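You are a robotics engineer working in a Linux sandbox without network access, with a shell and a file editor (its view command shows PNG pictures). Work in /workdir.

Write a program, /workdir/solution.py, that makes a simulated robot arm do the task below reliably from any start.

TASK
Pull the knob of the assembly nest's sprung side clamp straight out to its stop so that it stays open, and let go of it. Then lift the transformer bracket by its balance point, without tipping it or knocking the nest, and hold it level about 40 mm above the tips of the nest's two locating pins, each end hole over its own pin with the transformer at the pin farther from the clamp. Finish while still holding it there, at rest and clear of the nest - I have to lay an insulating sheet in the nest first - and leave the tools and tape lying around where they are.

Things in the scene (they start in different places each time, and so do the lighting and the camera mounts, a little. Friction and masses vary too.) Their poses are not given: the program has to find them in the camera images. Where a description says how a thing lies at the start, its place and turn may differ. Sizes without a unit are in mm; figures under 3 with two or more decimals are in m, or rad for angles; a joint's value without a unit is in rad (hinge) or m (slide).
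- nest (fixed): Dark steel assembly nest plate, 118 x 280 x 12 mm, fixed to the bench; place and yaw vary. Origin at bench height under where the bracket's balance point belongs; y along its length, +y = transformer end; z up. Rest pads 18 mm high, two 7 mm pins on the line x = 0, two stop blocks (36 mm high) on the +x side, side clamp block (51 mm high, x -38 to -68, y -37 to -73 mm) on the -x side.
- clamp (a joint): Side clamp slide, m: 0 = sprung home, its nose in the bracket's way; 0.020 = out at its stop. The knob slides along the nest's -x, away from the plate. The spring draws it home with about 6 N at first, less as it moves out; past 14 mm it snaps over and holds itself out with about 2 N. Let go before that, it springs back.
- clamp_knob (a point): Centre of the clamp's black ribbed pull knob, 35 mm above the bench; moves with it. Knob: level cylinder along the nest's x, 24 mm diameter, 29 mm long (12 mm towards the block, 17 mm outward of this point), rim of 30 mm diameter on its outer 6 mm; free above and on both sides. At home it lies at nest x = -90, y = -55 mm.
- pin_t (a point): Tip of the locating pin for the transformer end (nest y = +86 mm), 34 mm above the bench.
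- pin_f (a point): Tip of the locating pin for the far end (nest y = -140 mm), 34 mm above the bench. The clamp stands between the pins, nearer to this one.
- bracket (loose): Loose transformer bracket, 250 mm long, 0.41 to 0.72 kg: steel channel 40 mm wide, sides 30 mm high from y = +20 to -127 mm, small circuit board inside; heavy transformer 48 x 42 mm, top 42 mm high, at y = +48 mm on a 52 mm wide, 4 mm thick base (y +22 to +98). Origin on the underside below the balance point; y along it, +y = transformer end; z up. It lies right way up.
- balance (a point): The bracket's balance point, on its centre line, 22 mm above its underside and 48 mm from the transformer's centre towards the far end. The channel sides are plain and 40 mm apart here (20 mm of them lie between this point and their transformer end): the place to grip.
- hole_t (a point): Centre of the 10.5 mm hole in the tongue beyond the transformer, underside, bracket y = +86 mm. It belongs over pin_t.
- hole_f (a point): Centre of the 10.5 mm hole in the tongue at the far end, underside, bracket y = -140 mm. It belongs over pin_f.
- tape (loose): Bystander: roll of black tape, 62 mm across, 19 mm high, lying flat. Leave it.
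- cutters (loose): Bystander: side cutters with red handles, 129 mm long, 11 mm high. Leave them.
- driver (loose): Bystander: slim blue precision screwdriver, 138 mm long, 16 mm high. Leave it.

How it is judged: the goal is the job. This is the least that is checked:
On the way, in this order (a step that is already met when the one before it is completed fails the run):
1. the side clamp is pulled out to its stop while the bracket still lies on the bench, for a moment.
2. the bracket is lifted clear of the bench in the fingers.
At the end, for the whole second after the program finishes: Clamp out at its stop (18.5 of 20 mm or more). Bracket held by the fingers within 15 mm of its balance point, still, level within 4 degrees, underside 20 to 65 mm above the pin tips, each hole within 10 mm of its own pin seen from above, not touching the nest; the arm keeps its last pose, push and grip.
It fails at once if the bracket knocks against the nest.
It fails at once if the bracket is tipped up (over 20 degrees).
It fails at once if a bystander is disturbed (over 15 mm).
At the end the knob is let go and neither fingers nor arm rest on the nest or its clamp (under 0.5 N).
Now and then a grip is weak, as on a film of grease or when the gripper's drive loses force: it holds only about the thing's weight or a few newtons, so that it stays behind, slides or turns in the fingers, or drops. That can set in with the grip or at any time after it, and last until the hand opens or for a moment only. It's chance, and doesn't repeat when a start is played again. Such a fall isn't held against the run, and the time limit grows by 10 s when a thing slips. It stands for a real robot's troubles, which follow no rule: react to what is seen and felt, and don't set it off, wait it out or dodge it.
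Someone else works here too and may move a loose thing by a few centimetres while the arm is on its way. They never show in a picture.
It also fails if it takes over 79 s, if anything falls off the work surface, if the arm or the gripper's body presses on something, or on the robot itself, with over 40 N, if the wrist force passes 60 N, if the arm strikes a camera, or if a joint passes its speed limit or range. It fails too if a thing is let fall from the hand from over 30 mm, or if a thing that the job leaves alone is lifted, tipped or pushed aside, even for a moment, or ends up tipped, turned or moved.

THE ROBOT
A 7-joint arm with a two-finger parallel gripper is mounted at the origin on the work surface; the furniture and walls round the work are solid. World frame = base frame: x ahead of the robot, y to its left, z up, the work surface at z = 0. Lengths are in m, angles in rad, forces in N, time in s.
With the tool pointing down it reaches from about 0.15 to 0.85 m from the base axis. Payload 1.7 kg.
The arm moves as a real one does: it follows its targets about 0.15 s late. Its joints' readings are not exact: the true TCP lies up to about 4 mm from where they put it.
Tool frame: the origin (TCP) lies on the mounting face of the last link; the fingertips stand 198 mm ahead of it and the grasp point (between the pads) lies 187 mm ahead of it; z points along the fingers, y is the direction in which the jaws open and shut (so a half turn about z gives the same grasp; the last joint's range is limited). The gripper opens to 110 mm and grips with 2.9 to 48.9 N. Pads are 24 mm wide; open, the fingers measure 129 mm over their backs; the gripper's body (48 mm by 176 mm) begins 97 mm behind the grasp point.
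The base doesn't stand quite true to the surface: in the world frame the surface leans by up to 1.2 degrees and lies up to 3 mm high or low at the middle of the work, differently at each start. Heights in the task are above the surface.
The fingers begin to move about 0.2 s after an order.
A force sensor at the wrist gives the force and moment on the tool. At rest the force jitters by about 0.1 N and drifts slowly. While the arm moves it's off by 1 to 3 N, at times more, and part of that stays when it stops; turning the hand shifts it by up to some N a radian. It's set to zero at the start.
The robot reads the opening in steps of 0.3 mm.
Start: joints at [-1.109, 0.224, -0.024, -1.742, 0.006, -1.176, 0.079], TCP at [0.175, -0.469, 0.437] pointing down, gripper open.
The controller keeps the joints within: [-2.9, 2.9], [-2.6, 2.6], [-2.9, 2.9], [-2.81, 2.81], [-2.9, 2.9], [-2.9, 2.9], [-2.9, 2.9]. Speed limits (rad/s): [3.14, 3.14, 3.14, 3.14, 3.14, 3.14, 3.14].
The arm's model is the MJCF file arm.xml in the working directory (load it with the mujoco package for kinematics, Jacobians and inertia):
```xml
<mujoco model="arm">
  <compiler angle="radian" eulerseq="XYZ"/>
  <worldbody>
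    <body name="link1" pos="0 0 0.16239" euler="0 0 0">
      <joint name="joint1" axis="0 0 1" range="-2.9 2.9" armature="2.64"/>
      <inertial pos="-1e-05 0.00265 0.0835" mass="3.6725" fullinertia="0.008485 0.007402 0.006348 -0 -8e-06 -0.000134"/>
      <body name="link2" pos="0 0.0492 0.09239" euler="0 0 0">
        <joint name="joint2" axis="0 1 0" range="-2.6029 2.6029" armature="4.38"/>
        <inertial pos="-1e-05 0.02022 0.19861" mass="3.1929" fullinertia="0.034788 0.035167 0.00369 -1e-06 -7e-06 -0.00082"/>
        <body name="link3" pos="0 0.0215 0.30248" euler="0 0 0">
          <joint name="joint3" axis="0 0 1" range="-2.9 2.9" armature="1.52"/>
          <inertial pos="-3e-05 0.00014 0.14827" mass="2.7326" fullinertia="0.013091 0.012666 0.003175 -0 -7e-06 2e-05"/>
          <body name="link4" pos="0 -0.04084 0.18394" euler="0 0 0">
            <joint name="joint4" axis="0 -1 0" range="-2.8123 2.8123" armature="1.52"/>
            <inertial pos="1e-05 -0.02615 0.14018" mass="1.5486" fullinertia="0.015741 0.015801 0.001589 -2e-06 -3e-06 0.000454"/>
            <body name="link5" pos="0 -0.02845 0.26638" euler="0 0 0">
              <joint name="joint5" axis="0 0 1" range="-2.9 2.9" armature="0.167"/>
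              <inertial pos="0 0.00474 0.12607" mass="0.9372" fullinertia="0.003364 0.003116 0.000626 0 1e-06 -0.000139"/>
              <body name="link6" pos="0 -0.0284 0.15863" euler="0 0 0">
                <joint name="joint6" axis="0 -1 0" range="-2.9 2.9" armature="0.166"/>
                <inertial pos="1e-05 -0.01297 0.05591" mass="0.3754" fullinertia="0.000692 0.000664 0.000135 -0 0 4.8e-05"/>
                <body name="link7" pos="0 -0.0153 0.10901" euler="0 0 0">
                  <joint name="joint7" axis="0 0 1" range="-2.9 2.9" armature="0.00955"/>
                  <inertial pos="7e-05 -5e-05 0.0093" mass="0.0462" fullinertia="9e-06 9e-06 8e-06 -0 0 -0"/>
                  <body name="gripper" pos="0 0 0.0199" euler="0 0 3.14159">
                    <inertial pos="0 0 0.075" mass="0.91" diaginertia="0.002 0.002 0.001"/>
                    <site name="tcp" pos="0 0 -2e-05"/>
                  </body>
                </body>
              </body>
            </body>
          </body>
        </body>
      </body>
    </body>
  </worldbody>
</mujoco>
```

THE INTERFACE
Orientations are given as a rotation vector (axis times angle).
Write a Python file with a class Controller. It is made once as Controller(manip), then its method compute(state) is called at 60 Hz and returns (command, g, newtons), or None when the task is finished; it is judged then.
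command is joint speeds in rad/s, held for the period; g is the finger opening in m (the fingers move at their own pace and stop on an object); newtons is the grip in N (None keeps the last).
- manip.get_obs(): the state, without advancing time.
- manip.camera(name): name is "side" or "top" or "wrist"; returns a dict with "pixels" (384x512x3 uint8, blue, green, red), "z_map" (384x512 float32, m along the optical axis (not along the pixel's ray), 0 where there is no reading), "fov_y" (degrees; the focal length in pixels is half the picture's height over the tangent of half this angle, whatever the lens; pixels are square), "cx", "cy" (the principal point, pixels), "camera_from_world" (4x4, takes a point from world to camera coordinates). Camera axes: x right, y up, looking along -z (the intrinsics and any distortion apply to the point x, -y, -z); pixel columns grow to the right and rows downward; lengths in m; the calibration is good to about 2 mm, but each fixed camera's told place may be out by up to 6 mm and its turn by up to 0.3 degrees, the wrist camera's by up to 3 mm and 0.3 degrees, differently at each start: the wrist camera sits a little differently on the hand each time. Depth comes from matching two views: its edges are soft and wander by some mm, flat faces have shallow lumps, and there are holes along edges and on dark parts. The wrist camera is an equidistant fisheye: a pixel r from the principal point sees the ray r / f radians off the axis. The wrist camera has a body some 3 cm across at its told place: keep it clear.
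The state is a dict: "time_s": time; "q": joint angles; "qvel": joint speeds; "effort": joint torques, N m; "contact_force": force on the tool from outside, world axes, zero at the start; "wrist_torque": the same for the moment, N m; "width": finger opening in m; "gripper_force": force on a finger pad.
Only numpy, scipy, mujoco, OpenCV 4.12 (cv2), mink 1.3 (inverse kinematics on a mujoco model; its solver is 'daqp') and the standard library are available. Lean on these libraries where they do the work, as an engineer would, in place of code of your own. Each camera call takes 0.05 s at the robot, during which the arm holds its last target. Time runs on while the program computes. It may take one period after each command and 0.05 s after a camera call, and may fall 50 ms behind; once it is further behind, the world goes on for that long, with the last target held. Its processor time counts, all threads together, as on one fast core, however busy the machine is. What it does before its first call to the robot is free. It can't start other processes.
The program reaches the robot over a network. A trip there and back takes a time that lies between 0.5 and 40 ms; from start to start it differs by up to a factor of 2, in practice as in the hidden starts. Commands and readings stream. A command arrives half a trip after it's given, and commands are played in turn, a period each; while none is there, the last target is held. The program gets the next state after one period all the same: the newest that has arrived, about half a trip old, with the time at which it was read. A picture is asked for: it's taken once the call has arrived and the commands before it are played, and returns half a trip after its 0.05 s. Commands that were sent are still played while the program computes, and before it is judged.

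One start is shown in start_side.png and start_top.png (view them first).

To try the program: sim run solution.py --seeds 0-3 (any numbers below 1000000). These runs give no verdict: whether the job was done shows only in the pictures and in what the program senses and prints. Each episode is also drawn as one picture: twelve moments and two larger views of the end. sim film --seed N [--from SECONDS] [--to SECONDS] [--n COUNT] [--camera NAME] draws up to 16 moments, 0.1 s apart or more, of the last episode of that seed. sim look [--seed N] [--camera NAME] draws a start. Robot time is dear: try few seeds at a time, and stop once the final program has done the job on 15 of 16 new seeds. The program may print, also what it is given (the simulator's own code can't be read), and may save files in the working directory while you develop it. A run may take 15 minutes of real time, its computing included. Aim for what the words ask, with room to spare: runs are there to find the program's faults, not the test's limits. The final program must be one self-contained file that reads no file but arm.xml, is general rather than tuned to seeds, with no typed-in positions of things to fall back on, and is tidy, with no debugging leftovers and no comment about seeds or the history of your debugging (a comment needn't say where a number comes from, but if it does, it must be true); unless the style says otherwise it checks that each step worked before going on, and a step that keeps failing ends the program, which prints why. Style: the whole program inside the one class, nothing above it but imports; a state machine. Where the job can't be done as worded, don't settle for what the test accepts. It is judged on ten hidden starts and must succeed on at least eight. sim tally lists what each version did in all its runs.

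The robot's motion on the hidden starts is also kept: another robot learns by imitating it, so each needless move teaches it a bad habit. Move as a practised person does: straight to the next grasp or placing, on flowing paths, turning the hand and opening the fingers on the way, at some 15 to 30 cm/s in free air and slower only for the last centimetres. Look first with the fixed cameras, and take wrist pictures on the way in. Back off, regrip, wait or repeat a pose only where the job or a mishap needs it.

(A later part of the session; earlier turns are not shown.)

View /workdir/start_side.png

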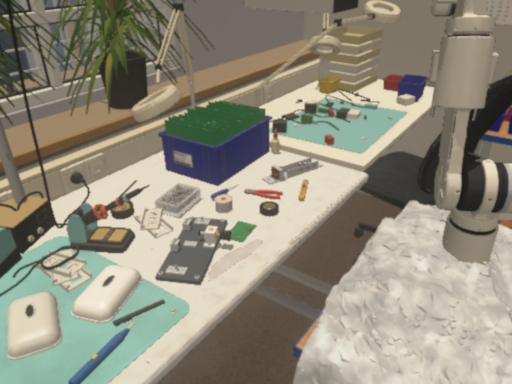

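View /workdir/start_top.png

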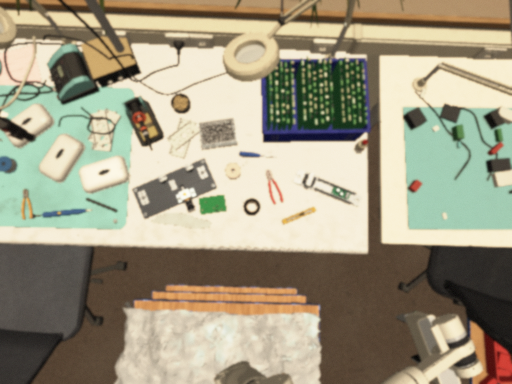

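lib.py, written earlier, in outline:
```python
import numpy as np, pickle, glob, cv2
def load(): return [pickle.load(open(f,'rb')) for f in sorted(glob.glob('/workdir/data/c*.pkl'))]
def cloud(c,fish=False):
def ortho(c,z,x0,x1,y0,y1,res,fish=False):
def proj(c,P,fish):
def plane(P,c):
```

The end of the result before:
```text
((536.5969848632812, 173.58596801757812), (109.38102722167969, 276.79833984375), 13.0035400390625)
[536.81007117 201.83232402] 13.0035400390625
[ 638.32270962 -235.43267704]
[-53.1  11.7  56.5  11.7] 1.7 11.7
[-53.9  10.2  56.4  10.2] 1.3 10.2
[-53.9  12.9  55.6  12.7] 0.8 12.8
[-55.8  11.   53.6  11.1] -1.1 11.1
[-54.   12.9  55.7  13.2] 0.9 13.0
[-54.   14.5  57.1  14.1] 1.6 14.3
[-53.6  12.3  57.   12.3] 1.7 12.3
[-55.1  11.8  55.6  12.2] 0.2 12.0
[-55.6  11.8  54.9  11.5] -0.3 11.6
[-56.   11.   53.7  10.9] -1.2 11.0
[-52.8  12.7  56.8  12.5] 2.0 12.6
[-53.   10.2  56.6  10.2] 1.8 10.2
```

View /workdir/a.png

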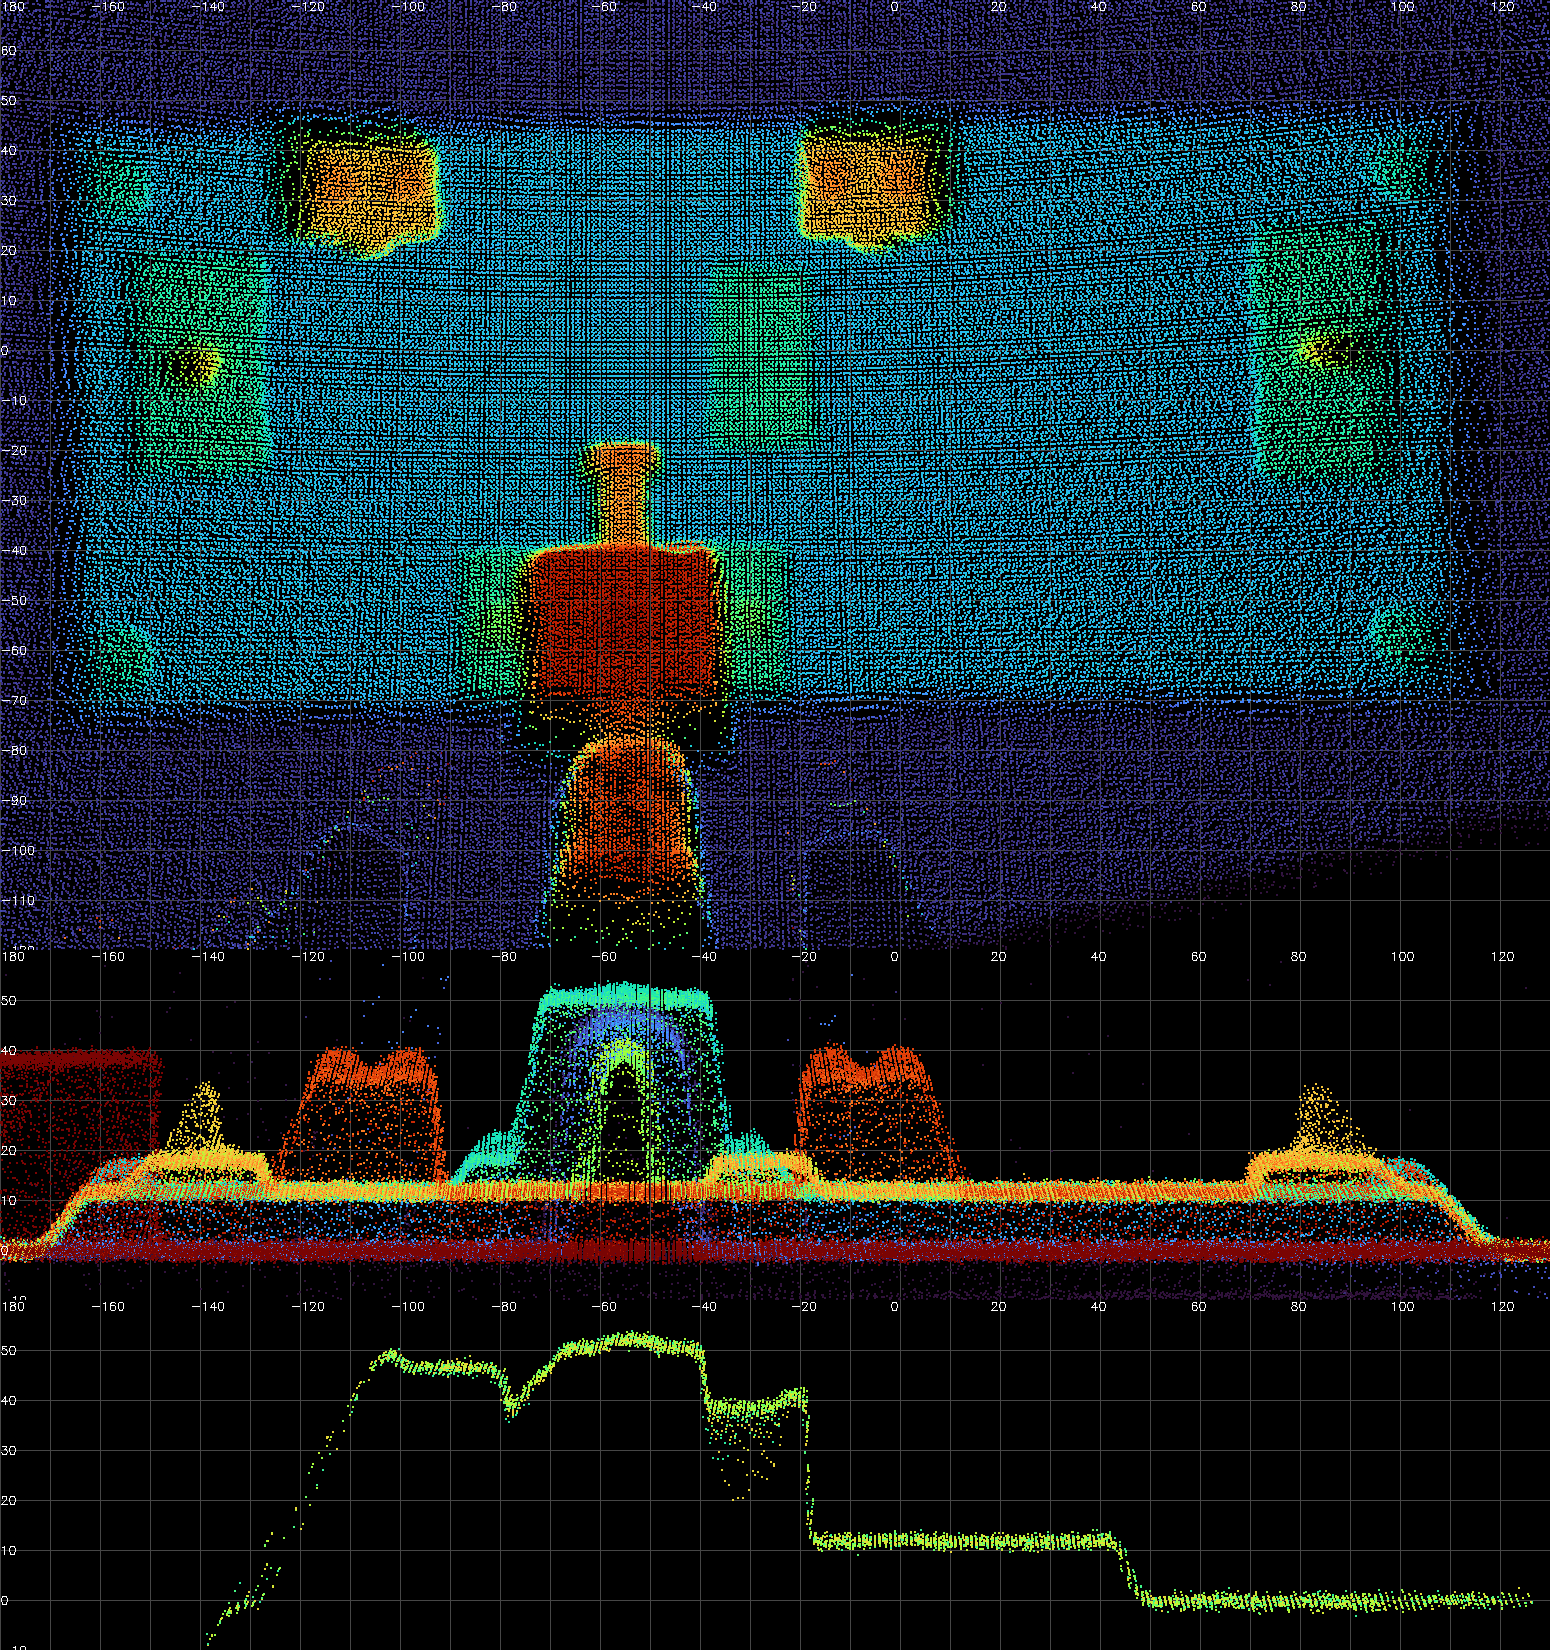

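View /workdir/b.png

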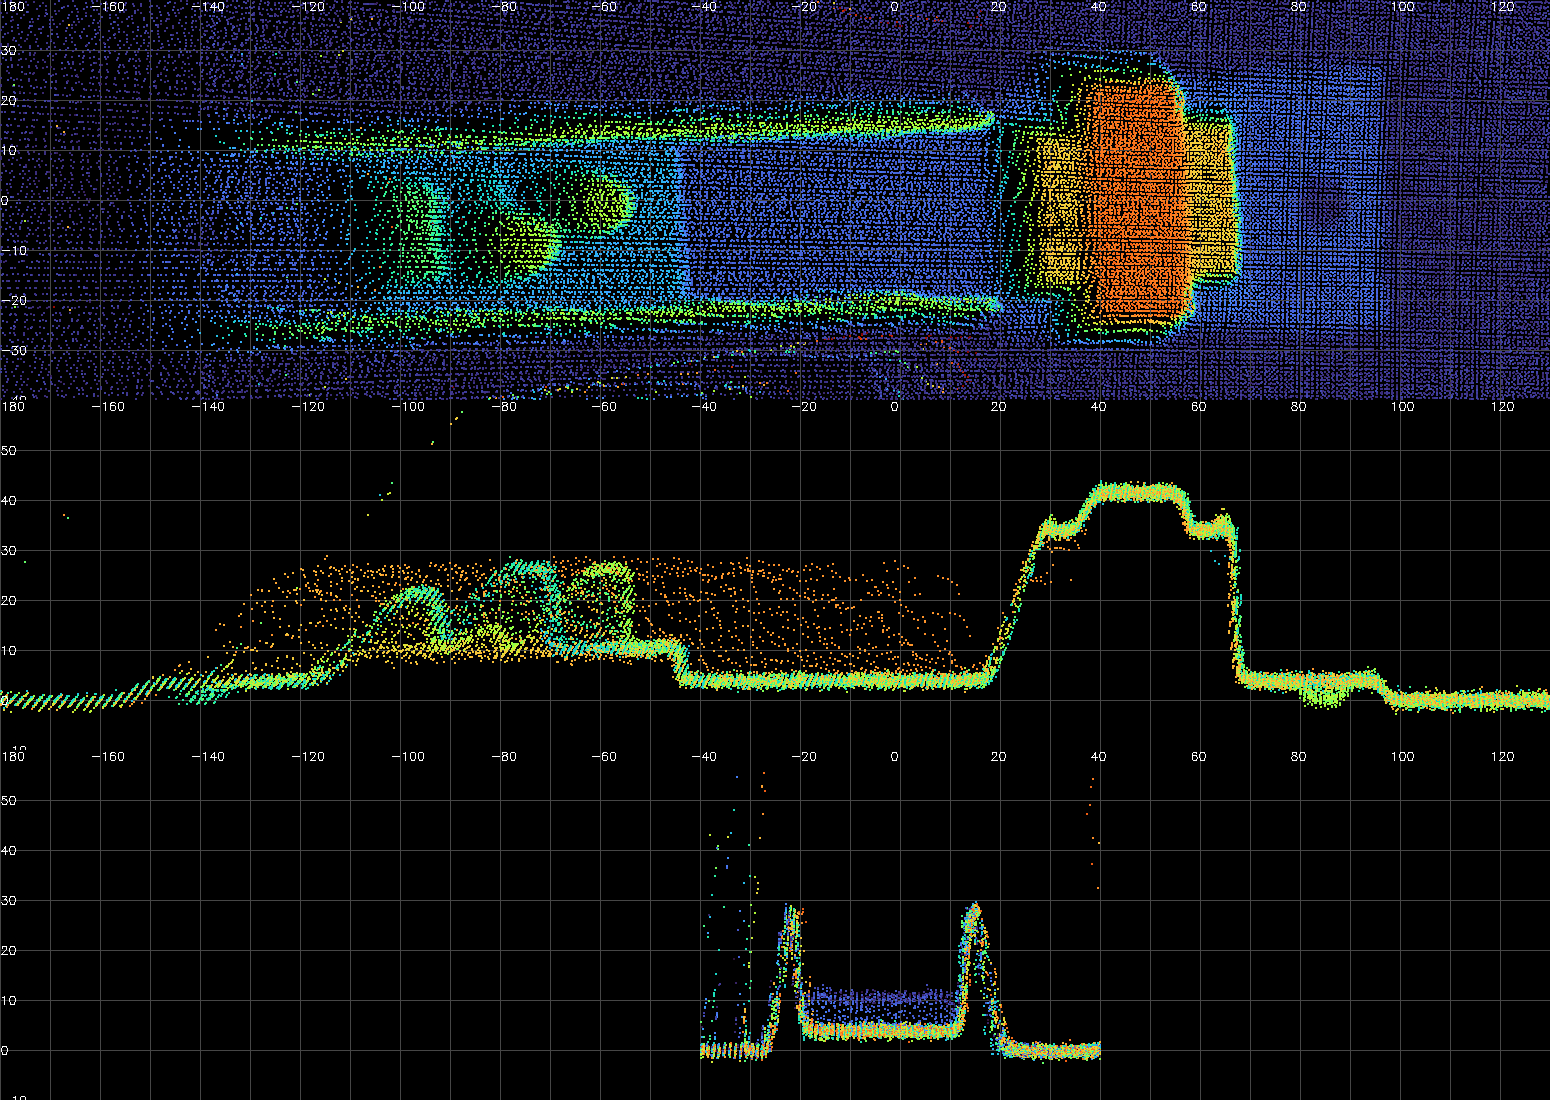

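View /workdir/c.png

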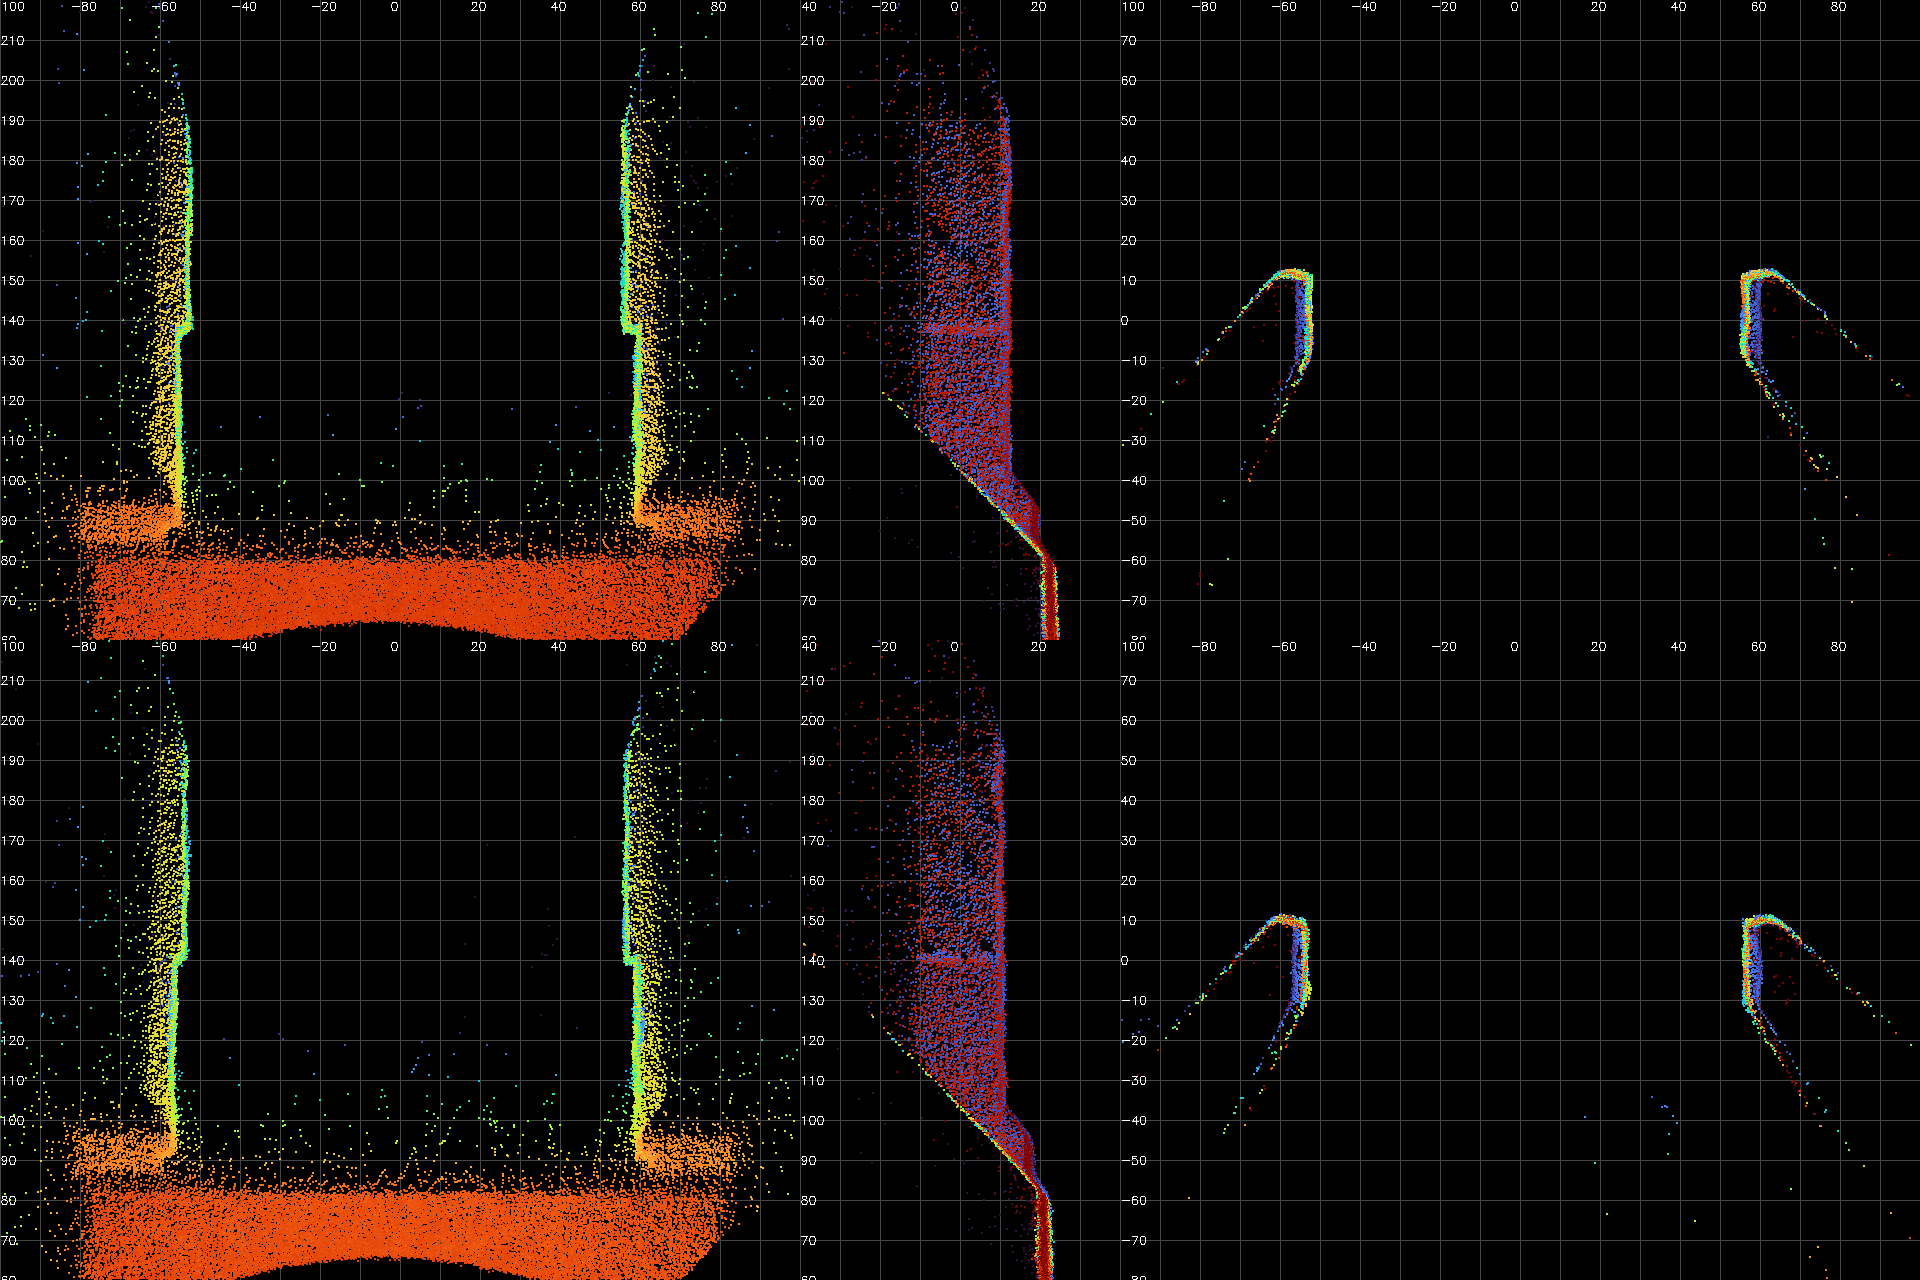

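```bash
cd /workdir; cat > solution.py <<'E'
import cv2
import mink
import mujoco
import numpy as np
from scipy import ndimage
from scipy.spatial.transform import Rotation


class Controller:
    """Opens the nest's side clamp, then holds the bracket over the nest's pins.

    A state machine. Each state is a generator that yields once per control period and returns
    the name of the next state:

        survey -> reach_knob -> pull_knob -> reach_bracket -> grip_bracket -> carry -> hold -> done

    Mishaps lead back to an earlier state, directly or through set_down or find_bracket. A step
    that keeps failing leads to 'failed', and the reason is printed.

    A hand pose is (x, y, z, yaw, lean x, lean y) of the grasp point; yaw points to the wrist
    camera's side. The commanded pose is a sum of smooth strokes that may overlap, so that legs and
    corrections blend into one path. Poses of parts are 4x4 matrices.
    """

    DT = 1 / 60
    GRASP_DEPTH = 0.187       # from the TCP to the grasp point
    PAD_HALF_WIDTH = 0.012
    SPEED = 0.28
    TURN_SPEED = 1.2
    JOINT_SPEED = 2.2
    OPENING = 0.062
    KNOB_FORCE = 25.0
    BRACKET_FORCE = 45.0
    BUMP_FORCE = 10.0
    MAX_TRIES = 4

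    KNOB_GRIP = np.array([-0.086, -0.055, 0.035])   # nest frame: between the block and the rim
    CLAMP_TRAVEL = 0.020
    NOSE_HOME = -0.018                              # nest x of the clamp's nose at home
    BRACKET_GRIP = np.array([0.0, 0.0, 0.020])      # bracket frame
    BALANCE = np.array([0.0, 0.0, 0.022])
    HOLES = np.array([[0.0, 0.086, 0.0], [0.0, -0.140, 0.0]])
    HOLD_HEIGHT = 0.034 + 0.040                     # of the bracket's underside
    HOVER = 0.100                                   # above a grasp, where the descent begins

    # Shapes in mm as upright boxes, later ones over earlier: x0, x1, y0, y1, top, darkness, green.
    NEST = [(-71, 47, -167, 113, 12, .6, 0), (-25, 25, 73, 99, 18, .1, 0),
            (-22, 22, -153, -127, 18, .1, 0), (-19, 19, -37, -17, 18, .1, 0),
            (23, 43, -19, 7, 36, .2, 0), (23, 43, -118, -92, 36, .2, 0),
            (-68, -38, -88, -22, 18, 0, 0), (-68, -38, -73, -37, 51, 0, 0),
            (-3, 3, 83, 89, 34, .3, 0), (-3, 3, -143, -137, 34, .3, 0)]
    SLIDE = [(-107, -78, -67, -43, 45, .9, 0), (-38, -18, -60, -50, 39, .4, 0)]
    BRACKET = [(-20, 20, -152, 22, 4, .1, 0), (-26, 26, 22, 98, 4, .1, 0),
               (-20, -17, -127, 20, 30, .5, 0), (17, 20, -127, 20, 30, .5, 0),
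               (-17, 17, 28, 68, 34, .8, 0), (-24, 24, 37, 59, 42, .2, 0),
               (-16, 16, -108, -43, 10, .5, 1), (-1, 10, -65, -54, 27, .3, 0),
               (-10, 2, -81, -69, 27, .3, 0), (-11, 11, -101, -92, 22, .3, 0)]

    def __init__(self, manip):
        self.manip = manip
        model = mujoco.MjModel.from_xml_path("arm.xml")
        self.target = mink.Configuration(model)
        self.actual = mink.Configuration(model)
        self.hand_task = mink.FrameTask("tcp", "site", 1.0, 0.5, lm_damping=1e-3)
        self.elbow_task = mink.PostureTask(model, [0, 0, 0.005, 0, 0.005, 0, 0])
        self.elbow_task.set_target(np.zeros(model.nq))
        self.limits = [mink.ConfigurationLimit(model, min_distance_from_limits=0.05),
                       mink.VelocityLimit(model, {model.joint(i).name: self.JOINT_SPEED
                                                  for i in range(model.njnt)})]
        self.nest_model = self.build_model(self.NEST, self.SLIDE)
        self.bracket_model = self.build_model(self.BRACKET, [])
        self.rays = {}
        self.camera_shift = np.zeros(3)

        self.obs = self.tool = self.force = None
        self.clock = 0.0
        self.origin = self.goal = None
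        self.strokes = []
        self.opening, self.squeeze = 0.11, self.KNOB_FORCE
        self.nest = self.bracket = self.in_hand = None
        self.tries = {}
        self.states = {run.__name__: run for run in (
            self.survey, self.reach_knob, self.pull_knob, self.reach_bracket, self.grip_bracket,
            self.carry, self.hold, self.set_down, self.find_bracket)}
        self.state = "survey"
        self.running = self.survey()

    def compute(self, state):
        self.sense(state)
        while self.state in self.states:
            try:
                next(self.running)
                return self.joint_speeds(), self.opening, self.squeeze
            except StopIteration as end:
                self.state = end.value
                if self.state in self.states:
                    self.running = self.states[self.state]()
        return None

    def retry(self, reason, state):
        """The state that mends a mishap, or 'failed' when the same mishap keeps coming back."""
        self.tries[reason] = self.tries.get(reason, 0) + 1
        if self.tries[reason] >= self.MAX_TRIES:
            print(f"Giving up in {self.state}: {reason}, {self.MAX_TRIES} times.")
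            return "failed"
        print(f"{self.obs['time_s']:.1f} s: {reason}; going to {state}.")
        return state

    # ---------------------------------------------------------------- states

    def survey(self):
        """Find both parts roughly from above, and calibrate the wrist camera on the fingers."""
        points, colours = self.top_view()
        self.nest = self.search_bench(self.nest_model, points, colours)
        self.bracket = self.search_bench(self.bracket_model, points, colours)
        if self.nest is None or self.bracket is None:
            yield from self.wait(0.2)
            return self.retry("the top camera does not show the nest and the bracket", "survey")
        self.calibrate_wrist()
        return "reach_knob"

    def reach_knob(self):
        mishap = yield from self.reach(self.knob_grasp, self.see_nest)
        if mishap:
            return self.retry(f"{mishap} (knob)", "reach_knob")
        return "pull_knob"

    def pull_knob(self):
        """Grip the knob, pull it to its stop, let go and see that the clamp stays out."""
        yield from self.close(self.KNOB_FORCE)
        outward = -self.nest[:3, 0]
        if 0.020 < self.obs["width"] < 0.033:
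            rest = self.force.copy()
            self.shift(outward * (self.CLAMP_TRAVEL + 0.0005), 0.7)
            while not self.arrived():
                if (rest - self.force) @ outward > 15.0:
                    self.halt()
                    break
                yield
        self.opening = self.OPENING
        yield from self.wait(1.5, until=lambda: self.obs["width"] > 0.042)
        if self.clamp_travel(self.wrist_view()) < self.CLAMP_TRAVEL - 0.004:
            return self.retry("the clamp did not stay out", "reach_knob")
        return "reach_bracket"

    def reach_bracket(self):
        mishap = yield from self.reach(self.bracket_grasp, self.see_bracket)
        if mishap:
            return self.retry(f"{mishap} (bracket)",
                              "find_bracket" if self.bracket is None else "reach_bracket")
        return "grip_bracket"

    def grip_bracket(self):
        """Close on the channel and see that the grip is at the balance point."""
        yield from self.close(self.BRACKET_FORCE)
        self.in_hand = np.linalg.inv(self.tool) @ self.bracket
        if self.gripping() and self.see_in_hand(self.wrist_view()) and self.balanced(0.006):
            self.bracket = self.tool @ self.in_hand
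            return "carry"
        yield from self.release()
        return self.retry("no good grip on the bracket", "find_bracket")

    def carry(self):
        """Lift the bracket and swing it over the pins, watching the grip on the way."""
        gripped = self.in_hand.copy()
        goal = self.hold_pose()
        self.stroke(goal, 1.0, axes=[2])
        self.shift([0, 0, 0.010], 1.0)
        duration = self.travel_time(goal)
        self.stroke(goal, duration, axes=[0, 1, 3, 4, 5], delay=0.55)
        self.shift([0, 0, -0.010], 0.8, delay=duration - 0.3)
        looks = [self.clock + 0.6, self.clock + 0.55 + duration / 2, self.clock + duration + 0.1]
        while not self.arrived():
            if not self.gripping():
                break
            if looks and self.clock >= looks[0]:
                looks.pop(0)
                points = self.wrist_view()
                if not self.see_in_hand(points) or self.slipped(gripped):
                    break
                if not looks:
                    self.see_nest_below(points)
                    self.stroke(self.hold_pose(), 0.5)
            yield
        else:
            return "hold"
        self.halt()
        return self.retry("the bracket slipped", "set_down")

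    def hold(self):
        """At rest, check the grip and the bracket's place over the pins."""
        gripped = self.in_hand.copy()
        yield from self.wait(0.4, until=lambda: not self.gripping())
        points = self.wrist_view()
        if not self.gripping() or not self.see_in_hand(points) or self.slipped(gripped):
            return self.retry("the bracket slipped", "set_down")
        self.see_nest_below(points)
        over = np.linalg.inv(self.nest) @ self.tool @ self.in_hand
        holes = self.transform(over, self.HOLES) - self.HOLES
        aside = np.linalg.norm(holes[:, :2], axis=1).max()
        tilt = np.degrees(np.arccos(min(over[2, 2], 1.0)))
        if aside > 0.004 or tilt > 2.0 or abs(over[2, 3] - self.HOLD_HEIGHT) > 0.006:
            self.stroke(self.goal + self.hold_pose() - self.pose_of(self.tool), 0.5)
            yield from self.wait(0.5, until=lambda: not self.gripping())
            return self.retry("the holes are not over the pins", "hold")
        print(f"Holding the bracket {1e3 * (over[2, 3] - 0.034):.0f} mm above the pins, holes "
              f"within {1e3 * aside:.1f} mm, tilt {tilt:.1f} degrees.")
        return "done"

    def set_down(self):
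        """Put a slipping bracket back where it lay, and let go of it."""
        if self.obs["width"] > 0.030:
            goal = self.pose_of(self.bracket @ np.linalg.inv(self.in_hand), self.goal[3])
            duration = self.travel_time(goal)
            self.stroke(goal, duration, axes=[0, 1, 3, 4, 5])
            self.stroke(goal, 0.9, axes=[2], delay=max(duration - 0.5, 0))
            rest = self.force.copy()
            while not self.arrived():
                if self.obs["width"] < 0.030 or self.force[2] - rest[2] > 12:
                    self.halt()
                    break
                yield
            yield from self.wait(0.2)
        yield from self.release()
        return "find_bracket"

    def find_bracket(self):
        """Look for the bracket under the hand; failing that, from higher up and from above."""
        if self.see_bracket(anywhere=True):
            return "reach_bracket"
        self.shift([0, 0, max(0.20 - self.goal[2], 0)], 0.9)
        yield from self.wait(1.0)
        if not self.see_bracket(anywhere=True):
            self.bracket = self.search_bench(self.bracket_model, *self.top_view())
        if self.bracket is None:
            return self.retry("the bracket is nowhere to be seen", "find_bracket")
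        return "reach_bracket"

    # ---------------------------------------------------------------- steps shared by states

    def reach(self, grasp, see):
        """Arc over to a grasp and descend on it, looking on the way. Returns a mishap or None."""
        self.opening = self.OPENING
        goal = grasp()
        if np.linalg.norm(goal[:3] - self.goal[:3]) < 0.025 and abs(goal[3] - self.goal[3]) < 0.15:
            self.stroke(goal, 0.5)
            yield from self.wait(0.5)
            return None
        hover = goal + [0, 0, self.HOVER, 0, 0, 0]
        duration = self.travel_time(hover)
        low = self.goal[2] < goal[2] + 0.055
        self.stroke(hover, 0.8 if self.goal[2] < hover[2] else duration, axes=[2])
        self.stroke(hover, duration, axes=[0, 1, 3, 4, 5], delay=0.4 if low else 0.0)

        yield from self.wait(duration + 1, until=lambda: self.time_left() < 0.6)
        if not see():
            return "not seen on the way in"
        hover = grasp() + [0, 0, self.HOVER, 0, 0, 0]
        self.stroke(hover, max(self.travel_time(hover), self.time_left()))
        yield from self.wait(3, until=lambda: self.time_left() < 0.35)

        self.stroke(grasp(), 1.1)
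        yield from self.wait(0.45)
        seen = see()
        if not seen or np.linalg.norm(grasp()[:2] - self.goal[:2]) > 0.010:
            self.halt()
            return "moved" if seen else "not seen from close by"
        self.stroke(grasp(), 0.45)
        rest = self.force.copy()
        while not self.arrived():
            if np.linalg.norm(self.force - rest) > self.BUMP_FORCE:
                self.halt()
                self.shift([0, 0, 0.06], 0.6)
                yield from self.wait(0.6)
                return "touched something"
            yield
        return None

    def close(self, newtons):
        self.opening, self.squeeze = 0.0, newtons
        yield from self.wait(1.0, until=lambda: self.obs["gripper_force"] > 0.8 * newtons)

    def release(self):
        self.opening = self.OPENING
        yield from self.wait(1.5, until=lambda: self.obs["width"] > self.OPENING - 0.004)

    def wait(self, seconds, until=lambda: False):
        end = self.clock + seconds
        while self.clock < end and not until():
            yield

    def gripping(self):
        return 0.036 < self.obs["width"] < 0.044

    def balanced(self, tolerance):
        balance = self.transform(self.in_hand, self.BALANCE)
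        return np.linalg.norm(balance) < tolerance

    def slipped(self, gripped):
        change = np.linalg.inv(gripped) @ self.in_hand
        slid = np.linalg.norm(self.transform(change, self.BALANCE) - self.BALANCE)
        return slid > 0.004 or Rotation.from_matrix(change[:3, :3]).magnitude() > np.radians(3)

    def knob_grasp(self):
        return self.pose_of(self.nest @ self.frame(self.KNOB_GRIP, 0.0))

    def bracket_grasp(self):
        return self.pose_of(self.bracket @ self.frame(self.BRACKET_GRIP, np.pi / 2))

    def hold_pose(self):
        held = self.nest @ self.frame([0, 0, self.HOLD_HEIGHT], 0.0)
        return self.pose_of(held @ np.linalg.inv(self.in_hand))

    # ---------------------------------------------------------------- motion

    def sense(self, state):
        """Update the measured hand frame (at the grasp point, z up the fingers) and the force."""
        self.obs = state
        self.actual.update(state["q"])
        tcp = self.actual.get_transform_frame_to_world("tcp", "site").as_matrix()
        self.tool = tcp @ self.tcp_to_hand()
        if self.goal is None:
            self.target.update(state["q"])
            self.origin = self.pose_of(self.tool)
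            self.goal = self.origin.copy()
            self.force = np.array(state["contact_force"])
            self.wrist_mount = None
        self.force += 0.4 * (state["contact_force"] - self.force)

    def tcp_to_hand(self):
        """The hand frame in the TCP frame; the transform is its own inverse."""
        flip = np.diag([1.0, -1.0, -1.0, 1.0])
        flip[2, 3] = self.GRASP_DEPTH
        return flip

    def joint_speeds(self):
        self.clock += self.DT
        pose = self.pose_at(self.clock)
        tcp = self.frame(pose[:3], pose[3], pose[4:]) @ self.tcp_to_hand()
        self.hand_task.set_target(mink.SE3.from_matrix(tcp))
        speeds = mink.solve_ik(self.target, [self.hand_task, self.elbow_task], self.DT, "daqp",
                               1e-6, limits=self.limits)
        self.target.integrate_inplace(speeds, self.DT)
        return speeds

    def pose_at(self, time):
        pose = self.origin.copy()
        for start, duration, change in self.strokes:
            pose += change * self.progress(time - start, duration)
        return pose

    @staticmethod
    def progress(time, duration):
        """Share of a stroke done: constant speed between two raised-cosine ramps."""
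        ramp = min(duration / 2, 0.6)

        def covered(t):
            if t > ramp:
                return t - ramp / 2
            return (t - ramp / np.pi * np.sin(np.pi * t / ramp)) / 2 if t > 0 else 0.0

        return (covered(time) - covered(time - duration + ramp)) / (duration - ramp)

    def stroke(self, goal, duration, axes=range(6), delay=0.0):
        """Add the stroke that makes the motion end at goal, along the given pose axes."""
        change = np.zeros(6)
        change[axes] = (goal - self.goal)[axes]
        self.strokes.append((self.clock + delay, duration, change))
        self.goal = self.goal + change

    def shift(self, offset, duration, delay=0.0):
        self.stroke(self.goal + np.r_[offset, 0, 0, 0], duration, delay=delay)

    def halt(self, duration=0.15):
        """Drop all strokes and brake smoothly."""
        pose = self.pose_at(self.clock)
        change = (pose - self.pose_at(self.clock - self.DT)) / self.DT * duration
        self.origin, self.goal = pose - change / 2, pose + change / 2
        self.strokes = [(self.clock - duration, 2 * duration, change)]

    def travel_time(self, goal):
        change = goal - self.goal
        cruise = max(np.linalg.norm(change[:2]) / self.SPEED, abs(change[3]) / self.TURN_SPEED)
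        return cruise + 0.6 if cruise > 0.6 else max(2 * np.sqrt(0.6 * cruise), 0.4)

    def time_left(self):
        return max((start + duration - self.clock for start, duration, _ in self.strokes), default=0)

    def arrived(self):
        return self.time_left() <= 0

    @staticmethod
    def frame(position, yaw, lean=(0.0, 0.0)):
        matrix = np.eye(4)
        turn = Rotation.from_rotvec([-lean[1], lean[0], 0]) * Rotation.from_rotvec([0, 0, yaw])
        matrix[:3, :3], matrix[:3, 3] = turn.as_matrix(), position
        return matrix

    @staticmethod
    def pose_of(matrix, near=None):
        """A frame as a hand pose; its yaw is taken within half a turn of the arm's bearing."""
        bearing = np.arctan2(matrix[1, 3], matrix[0, 3])
        yaw = np.arctan2(matrix[1, 0] - matrix[0, 1], matrix[0, 0] + matrix[1, 1])
        yaw = bearing + (yaw - bearing + np.pi) % (2 * np.pi) - np.pi
        lean = matrix[:2, 2] / np.sinc(np.arccos(min(matrix[2, 2], 1.0)) / np.pi)
        return np.r_[matrix[:3, 3], yaw, lean]

    @staticmethod
    def transform(matrix, points):
        return points @ matrix[:3, :3].T + matrix[:3, 3]

    # ---------------------------------------------------------------- seeing

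    def see_nest(self):
        points = self.wrist_view()
        pose = self.locate(self.nest_model, points, self.nest, 0.03, np.radians(12))
        if pose is not None:
            self.nest = pose
        return pose is not None

    def see_nest_below(self, points):
        """Refresh the nest's pose from what shows of it round the held bracket."""
        pose, match = self.fit(self.nest_model, points, self.nest)
        if match > 0.7 and np.linalg.norm(pose[:3, 3] - self.nest[:3, 3]) < 0.012:
            self.nest = pose

    def see_bracket(self, anywhere=False):
        points = self.wrist_view()
        if anywhere:
            guess = self.frame([*self.tool[:2, 3], self.nest[2, 3]], 0.0)
            self.bracket = self.locate(self.bracket_model, points, guess, 0.20, np.pi)
        else:
            self.bracket = self.locate(self.bracket_model, points, self.bracket, 0.08,
                                       np.radians(36))
        return self.bracket is not None

    def see_in_hand(self, points):
        """Measure the bracket's pose in the hand."""
        pose, match = self.fit(self.bracket_model, points, self.tool @ self.in_hand, floor=0.002)
        if match > 0.7:
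            self.in_hand = np.linalg.inv(self.tool) @ pose
        return match > 0.7

    def clamp_travel(self, points):
        """How far the clamp's nose has drawn back from its home, in m."""
        x, y, z = self.transform(np.linalg.inv(self.nest), points).T
        nose = (abs(y - self.KNOB_GRIP[1]) < 0.004) & (z > 0.030) & (z < 0.055) & (x > -0.045) & (x < 0)
        return self.NOSE_HOME - np.percentile(x[nose], 98) if nose.sum() > 10 else 0.0

    def camera_points(self, name, picture):
        """Each pixel's point in the camera's frame."""
        depth = picture["z_map"]
        if name not in self.rays:
            rows, columns = np.indices(depth.shape)
            focal = depth.shape[0] / 2 / np.tan(np.radians(picture["fov_y"]) / 2)
            x, y = (columns - picture["cx"]) / focal, (rows - picture["cy"]) / focal
            angle = np.hypot(x, y) + 1e-9
            spread = np.tan(angle) / angle if name == "wrist" else 1.0
            self.rays[name] = np.dstack([x * spread, -y * spread, -np.ones_like(x)]).astype("f4")
        return self.rays[name] * depth[..., None]

    def top_view(self):
        picture = self.manip.camera("top")
        world = np.linalg.inv(picture["camera_from_world"])
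        points = cv2.transform(self.camera_points("top", picture), world[:3])
        keep = (picture["z_map"] > 0) & (np.hypot(points[..., 0], points[..., 1]) < 0.9)
        return points[keep], picture["pixels"][keep].astype("f4")

    def calibrate_wrist(self):
        """Find the wrist camera's mount, corrected so that the fingers appear where they are."""
        picture = self.manip.camera("wrist")
        mount = np.linalg.inv(picture["camera_from_world"] @ self.tool)
        points = self.camera_points("wrist", picture)[picture["z_map"] > 0]
        x, y, z = self.transform(mount, points).T
        errors = []
        for side in (-1, 1):
            finger = (z > 0.002) & (z < 0.037) & (abs(side * y - self.obs["width"] / 2) < 0.015)
            pad = finger & (abs(x) < 0.006)
            if pad.sum() > 30:
                inner = np.median(y[pad])
                front = finger & (abs(y - inner - side * 0.006) < 0.002) & (x > 0.004)
                if front.sum() > 10:
                    errors.append([np.median(x[front]) - self.PAD_HALF_WIDTH, inner])
        if len(errors) == 2:
            mount[:2, 3] -= np.clip(np.mean(errors, axis=0), -0.004, 0.004)
        self.wrist_mount = mount
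        self.told_mount = np.linalg.inv(picture["camera_from_world"] @ self.tool)

    def wrist_view(self):
        """World points in a wrist picture, without the hand itself and smeared depth edges.

        Also sets the hand frame to where the hand was when the picture was taken.
        """
        picture = self.manip.camera("wrist")
        self.tool = np.linalg.inv(self.told_mount @ picture["camera_from_world"])
        depth = picture["z_map"]
        points = cv2.transform(self.camera_points("wrist", picture), self.wrist_mount[:3])
        x, y, z = cv2.split(points)
        beside = abs(y) - self.obs["width"] / 2
        finger = (abs(x) < 0.016) & (beside > -0.002) & (beside < 0.014) & (z > -0.013)
        hand = ((finger | (z > 0.050)) & (depth > 0)).astype("u1")
        hand = cv2.dilate(hand, np.ones((7, 7), "u1"))
        step = cv2.morphologyEx(cv2.medianBlur(depth, 3), cv2.MORPH_GRADIENT, np.ones((3, 3), "u1"))
        keep = (depth > 0) & (hand == 0) & (step < 0.06 * depth)
        keep[::2, ::2] = keep[1::2, 1::2] = False
        return self.transform(self.tool, points[keep])

    # ---------------------------------------------------------------- shape matching

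    @staticmethod
    def build_model(fixed, moving):
        """Maps of a part on 1 mm cells, and the signed distance to it and the bench round it."""
        boxes = np.array(fixed + moving)
        low = boxes[:, [0, 2]].min(axis=0).astype(int) - 40
        size = boxes[:, [1, 3]].max(axis=0).astype(int) + 40 - low

        def paint(parts):
            maps = np.zeros((*size, 3), "f4")
            for x0, x1, y0, y1, top, dark, green in parts:
                maps[x0 - low[0]:x1 - low[0], y0 - low[1]:y1 - low[1]] = top / 1e3, dark, green
            return maps

        height = paint(fixed)[..., 0]
        solid = (np.arange(-15, 65) + 0.5) / 1e3 < height[..., None]
        distance = np.where(solid, 0.5 - ndimage.distance_transform_edt(solid),
                            ndimage.distance_transform_edt(~solid) - 0.5).astype("f4")
        distance = ndimage.gaussian_filter(distance, 0.8)
        return {"low": np.r_[low, -15] / 1e3, "height": height,
                "maps": paint(fixed + moving)[24:-24, 24:-24], "centre": (low + size / 2) / 1e3,
                "field": np.stack([distance / 1e3, *np.gradient(distance)], axis=-1)}

    @staticmethod
    def bench_plane(points):
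        """(a, b, c) of the bench, z = a x + b y + c: the plane that most low points lie on."""
        points = points[abs(points[:, 2]) < 0.035]
        points = points[::len(points) // 3000 + 1]
        terms = np.c_[points[:, :2], np.ones(len(points))]
        plane = np.array([0, 0, np.percentile(points[:, 2], 35)])
        for scale in (0.008, 0.006, 0.004, 0.004, 0.003, 0.003):
            weight = 1 / (1 + ((points[:, 2] - terms @ plane) / scale) ** 2)
            plane = np.linalg.lstsq(terms * weight[:, None], points[:, 2] * weight, rcond=None)[0]
        return plane

    def search(self, model, points, features, scales, centre, reach, yaws, cell):
        """Match a part's maps with those of the points, seen from above, at each of the yaws.

        Returns (correlation, x, y, yaw), the best first, for places within reach of centre.
        """
        maps = model["maps"][..., :len(scales)] * np.float32(scales)
        shape = np.round(np.array(maps.shape[:2]) / 1e3 / cell).astype(int)
        template = cv2.GaussianBlur(cv2.resize(maps, shape[::-1], interpolation=cv2.INTER_AREA),
                                    (0, 0), 0.8)
        half = int((reach + 0.18) / cell)
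        size = 2 * half + 1
        cells = np.round((points[:, :2] - centre) / cell).astype(int) + half
        inside = ((cells >= 0) & (cells < size)).all(axis=1)
        index = cells[inside] @ [size, 1]
        sums = [np.bincount(index, values[inside] * scale, size * size)
                for values, scale in zip([np.ones(len(points)), *features], [1, *scales])]
        sums = cv2.GaussianBlur(np.float32(sums).T.reshape(size, size, -1), (0, 0), 0.8)
        image = sums[..., 1:] / (sums[..., :1] + 0.01)

        slack = int(reach / cell)
        window = shape + 2 * slack
        found = []
        for yaw in yaws:
            turn = self.frame([0, 0, 0], yaw)[:2, :2]
            warp = np.c_[turn, half - turn @ (window - 1) / 2][::-1][:, [1, 0, 2]]
            turned = cv2.warpAffine(image, warp, window[::-1],
                                    flags=cv2.INTER_LINEAR | cv2.WARP_INVERSE_MAP)
            turned[::8, ::8] += 0.02     # keeps the correlation defined where nothing was seen
            scores = cv2.matchTemplate(turned, template, cv2.TM_CCOEFF_NORMED)
            _, score, _, place = cv2.minMaxLoc(scores)
            offset = (np.array(place[::-1]) - slack) * cell - model["centre"]
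            found.append((score, *(centre + turn @ offset), yaw))
        return sorted(found, reverse=True)

    def search_bench(self, model, points, colours):
        """A part's rough pose from the top camera's heights and colours, or None."""
        plane = self.bench_plane(points)
        height = points[:, 2] - points[:, :2] @ plane[:2] - plane[2]
        low = (height > -0.02) & (height < 0.07)
        points, colours, height = points[low], colours[low], height[low]
        colours = colours / np.median(colours[abs(height) < 0.005], axis=0)
        dark = np.clip(1 - colours.mean(axis=1), 0, 1)
        green = np.clip(5 * (colours[:, 1] - colours[:, [0, 2]].max(axis=1)), 0, 1)
        view = model, points, [height, dark, green], [25.0, 1.0, 1.0]
        centre = (points[:, :2].min(axis=0) + points[:, :2].max(axis=0)) / 2
        reach = np.linalg.norm(points[:, :2] - centre, axis=1).max()
        rough = self.search(*view, centre, reach, np.radians(np.arange(0, 360, 10)), 0.010)
        score, x, y, yaw = max(
            self.search(*view, self.transform(self.frame([x, y, 0], yaw), np.r_[model["centre"], 0])[:2],
                        0.016, yaw + np.radians(np.arange(-8, 9, 2)), 0.004)[0]
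            for _, x, y, yaw in rough[:4])
        self.score = score, rough
        return self.frame([x, y, plane @ [x, y, 1]], yaw) if score > 0.5 else None

    def locate(self, model, points, guess, reach, turn):
        """The pose of a part on the bench from wrist points, near a guess; None if not there."""
        centre = self.transform(guess, np.r_[model["centre"], 0])[:2]
        points = points[(np.linalg.norm(points[:, :2] - centre, axis=1) < reach + 0.22)
                        & (points[:, 2] > -0.035) & (points[:, 2] < 0.09)]
        if (abs(points[:, 2]) < 0.035).sum() < 500:
            return None
        plane = self.bench_plane(points)
        height = points[:, 2] - points[:, :2] @ plane[:2] - plane[2]
        yaws = self.pose_of(guess)[3] + np.arange(-turn, turn + 1e-6, np.radians(6))
        _, x, y, yaw = self.search(model, points, [height], [25.0], centre, reach, yaws, 0.004)[0]
        pose, match = self.fit(model, points, self.frame([x, y, plane @ [x, y, 1]], yaw, -plane[:2]))
        self.score = match, _
        return pose if match > 0.7 else None

    def fit(self, model, points, pose, floor=-0.012):
        """Refine a part's pose by robust least squares on the points' distances to its surface.

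        Points lower than floor, in the part's frame, are left out. Returns the pose and the
        correlation of seen and modelled heights.
        """
        field, low = model["field"], model["low"]
        high = low + (np.array(field.shape[:3]) - 1) / 1e3
        local = self.transform(np.linalg.inv(pose), points)
        points = points[((local > low) & (local < high)).all(axis=1)]
        points = points[::len(points) // 6000 + 1]
        for scale in np.geomspace(0.008, 0.0015, 14):
            local = self.transform(np.linalg.inv(pose), points)
            local = local[((local > low) & (local < high)).all(axis=1) & (local[:, 2] > floor)]
            if len(local) < 300:
                return pose, 0.0
            cells = ((local - low) * 1e3).astype(int)
            sample = field[tuple(cells.T)]
            normal = sample[:, 1:]
            error = sample[:, 0] + np.einsum("ij,ij->i", normal, local - low - (cells + 0.5) / 1e3)
            jacobian = np.c_[normal, np.cross(local, normal)]
            weighted = jacobian.T / (1 + (error / scale) ** 2) ** 2
            step = np.linalg.solve(weighted @ jacobian + np.diag([1, 1, 1, .005, .005, .005]),
                                   weighted @ error)
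            update = np.eye(4)
            update[:3, :3], update[:3, 3] = Rotation.from_rotvec(step[3:]).as_matrix(), step[:3]
            pose = pose @ update
        expected = model["height"][cells[:, 0], cells[:, 1]]
        on = expected > 0
        if on.sum() < 200 or expected[on].std() < 0.003:
            return pose, 0.0
        return pose, np.corrcoef(expected[on], local[on, 2])[0, 1]
E
cat > off.py <<'E'
from lib import *
from solution import Controller
import time
cv2.setNumThreads(1)
class M:
    def camera(s,n): return s.d[n]
m=M(); t=time.time(); C=Controller(m); print('init',time.time()-t)
f=lambda T: None if T is None else (C.pose_of(T)*[1e3,1e3,1e3,57.3,57.3,57.3]).round(1)
D=load()
if __name__=='__main__':
  for d in D[::-1]:
    m.d=d; C.rays={}; C.sense(d['st']); t=time.process_time(); v=C.top_view()
    for mod in (C.nest_model,C.bracket_model):
        T=C.search_bench(mod,*v); s,r=C.score
        alt=[x for x in r if np.hypot(x[1]-r[0][1],x[2]-r[0][2])>.04]
        print(f(T)[:4],round(s,2),round(r[0][0],2),np.round(alt[0],2),end=' | ')
        if mod is C.nest_model: C.nest=T
        else: C.bracket=T
    C.calibrate_wrist(); print(round(time.process_time()-t,2),((C.wrist_mount-C.told_mount)[:2,3]*1e3).round(1))
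  p,l=pickle.load(open('data/w0.pkl','rb'))
  B=C.bracket
  for i,x in enumerate(p[:15]):
    m.d={'wrist':x['c']}; C.sense(x['st']); t=time.process_time()
    if 6<=i<12: C.bracket=B; ok=C.see_bracket(); T=C.bracket
    else: ok=C.see_nest(); T=C.nest
    print(i,ok,f(T),np.round(C.score,2),round(time.process_time()-t,3), C.clamp_travel(C.wrist_view()))
E
OMP_NUM_THREADS=1 OPENBLAS_NUM_THREADS=1 python off.py
```

```text
init 2.094115972518921
[565.3 295.8   0.   12. ] 0.87 0.88 [0.68 0.56 0.23 3.32] | [ 620.1 -253.1    3.1  -28. ] 0.8 0.78 [0.74 0.64 0.08 4.36] | 0.54 [1.8 1.8]
[628.3 294.1  -2.   46. ] 0.9 0.9 [0.68 0.66 0.24 4.01] | [ 6.330e+02 -1.982e+02  5.000e-01 -2.000e+00] 0.86 0.87 [ 0.66  0.03 -0.59  5.59] | 0.51 [-0.6  2. ]
[554.3 261.    1.4  26. ] 0.92 0.93 [0.69 0.57 0.2  3.67] | [ 604.6 -271.8   -4.8  -50. ] 0.86 0.88 [ 0.67  0.62 -0.6   4.71] | 0.49 [ 1.  -1.1]
[561.3 350.8   7.7  48. ] 0.91 0.92 [0.68 0.59 0.3  4.01] | [ 645.5 -288.3    6.4  -62. ] 0.87 0.89 [0.72 0.64 0.07 4.36] | 0.47 [ 0.3 -0.4]
[596.6 327.3  15.   38. ] 0.86 0.87 [0.71 0.61 0.26 3.84] | [ 617.3 -234.6    5.5  -60. ] 0.87 0.86 [ 0.7  -0.02 -0.74  0.17] | 0.52 [-0.1  0.2]
[634.2 277.9  12.4  24. ] 0.74 0.71 [0.67 0.63 0.22 3.49] | [ 635.  -293.    11.4  -52. ] 0.84 0.85 [0.68 0.64 0.08 4.36] | 0.52 [-0.4  1.7]
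[608.2 322.7   1.3  26. ] 0.75 0.75 [0.65 0.62 0.26 3.67] | [ 582.1 -294.4   -8.   -98. ] 0.9 0.93 [0.68 0.65 0.08 4.19] | 0.52 [-2.3  1.5]
[621.7 310.   -0.9  16. ] 0.69 0.66 [0.64 0.62 0.24 3.49] | [ 6.309e+02 -2.109e+02  1.000e-01 -1.000e+01] 0.91 0.92 [0.66 0.63 0.08 4.36] | 0.53 [-1.   0.9]
[568.2 320.3  -1.1  46. ] 0.82 0.8 [0.69 0.59 0.27 4.01] | [ 613.4 -299.9   -3.4  -30. ] 0.84 0.85 [0.69 0.64 0.08 4.36] | 0.47 [ 0.9 -1.1]
[553.7 297.8  -1.1  38. ] 0.71 0.7 [0.68 0.57 0.24 3.84] | [ 594.7 -301.8   -2.4  -52. ] 0.89 0.88 [0.7  0.64 0.07 4.36] | 0.49 [-0.9  0.8]
[549.  279.4   1.2  22. ] 0.85 0.89 [0.72 0.56 0.22 3.49] | [ 588.4 -308.3   -6.6  -66. ] 0.84 0.83 [0.7  0.65 0.08 4.36] | 0.5 [1.8 1.3]
[539.7 203.1  14.   12. ] 0.91 0.93 [0.69 0.54 0.14 3.32] | [ 638.7 -228.6    9.8  -48. ] 0.89 0.88 [ 0.65  0.61 -0.6   4.71] | 0.51 [0.2 1.7]
0 True [ 5.347e+02  2.022e+02  8.100e+00  1.230e+01  3.000e-01 -8.000e-01] [0.84 0.87] 0.031 -0.0015335340689901673
1 True [ 5.354e+02  2.029e+02  7.200e+00  1.240e+01  3.000e-01 -8.000e-01] [0.87 0.95] 0.026 -9.26604132866285e-05
2 True [ 5.358e+02  2.031e+02  6.800e+00  1.210e+01  3.000e-01 -7.000e-01] [0.91 0.95] 0.032 0.0006998896799527456
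3 True [ 5.363e+02  2.027e+02  6.500e+00  1.230e+01  4.000e-01 -7.000e-01] [0.92 0.95] 0.028 -0.00036126916475364215
4 True [ 5.361e+02  2.030e+02  6.300e+00  1.240e+01  3.000e-01 -7.000e-01] [0.91 0.95] 0.029 0.00017046481299775804
5 True [ 5.359e+02  2.031e+02  5.600e+00  1.250e+01  3.000e-01 -7.000e-01] [0.92 0.95] 0.029 -0.0002367794893536057
6 False None [0.64 0.88] 0.025 0.0011092530213024782
7 True [ 6.345e+02 -2.315e+02  7.000e-01 -4.890e+01  5.000e-01 -7.000e-01] [0.79 0.93] 0.025 0.0035366457169261727
8 True [ 6.344e+02 -2.320e+02  9.000e-01 -4.880e+01  5.000e-01 -8.000e-01] [0.89 0.95] 0.025 0.0
9 True [ 6.345e+02 -2.326e+02  1.000e+00 -4.900e+01  5.000e-01 -8.000e-01] [0.92 0.98] 0.027 0.0
10 True [ 6.343e+02 -2.324e+02  8.000e-01 -4.880e+01  5.000e-01 -8.000e-01] [0.95 0.98] 0.029 0.0
11 True [ 6.345e+02 -2.323e+02  2.000e-01 -4.860e+01  5.000e-01 -8.000e-01] [0.95 0.97] 0.029 0.0
12 True [ 5.360e+02  2.015e+02  5.900e+00  1.230e+01  5.000e-01 -5.000e-01] [0.9  0.82] 0.031 -0.001789391868692012
13 True [ 5.367e+02  2.019e+02  5.800e+00  1.240e+01  5.000e-01 -4.000e-01] [0.9  0.91] 0.03 -0.00015782529665940223
14 True [ 5.369e+02  2.021e+02  5.800e+00  1.250e+01  5.000e-01 -4.000e-01] [0.83 0.79] 0.028 2.8424594707403966e-05
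```

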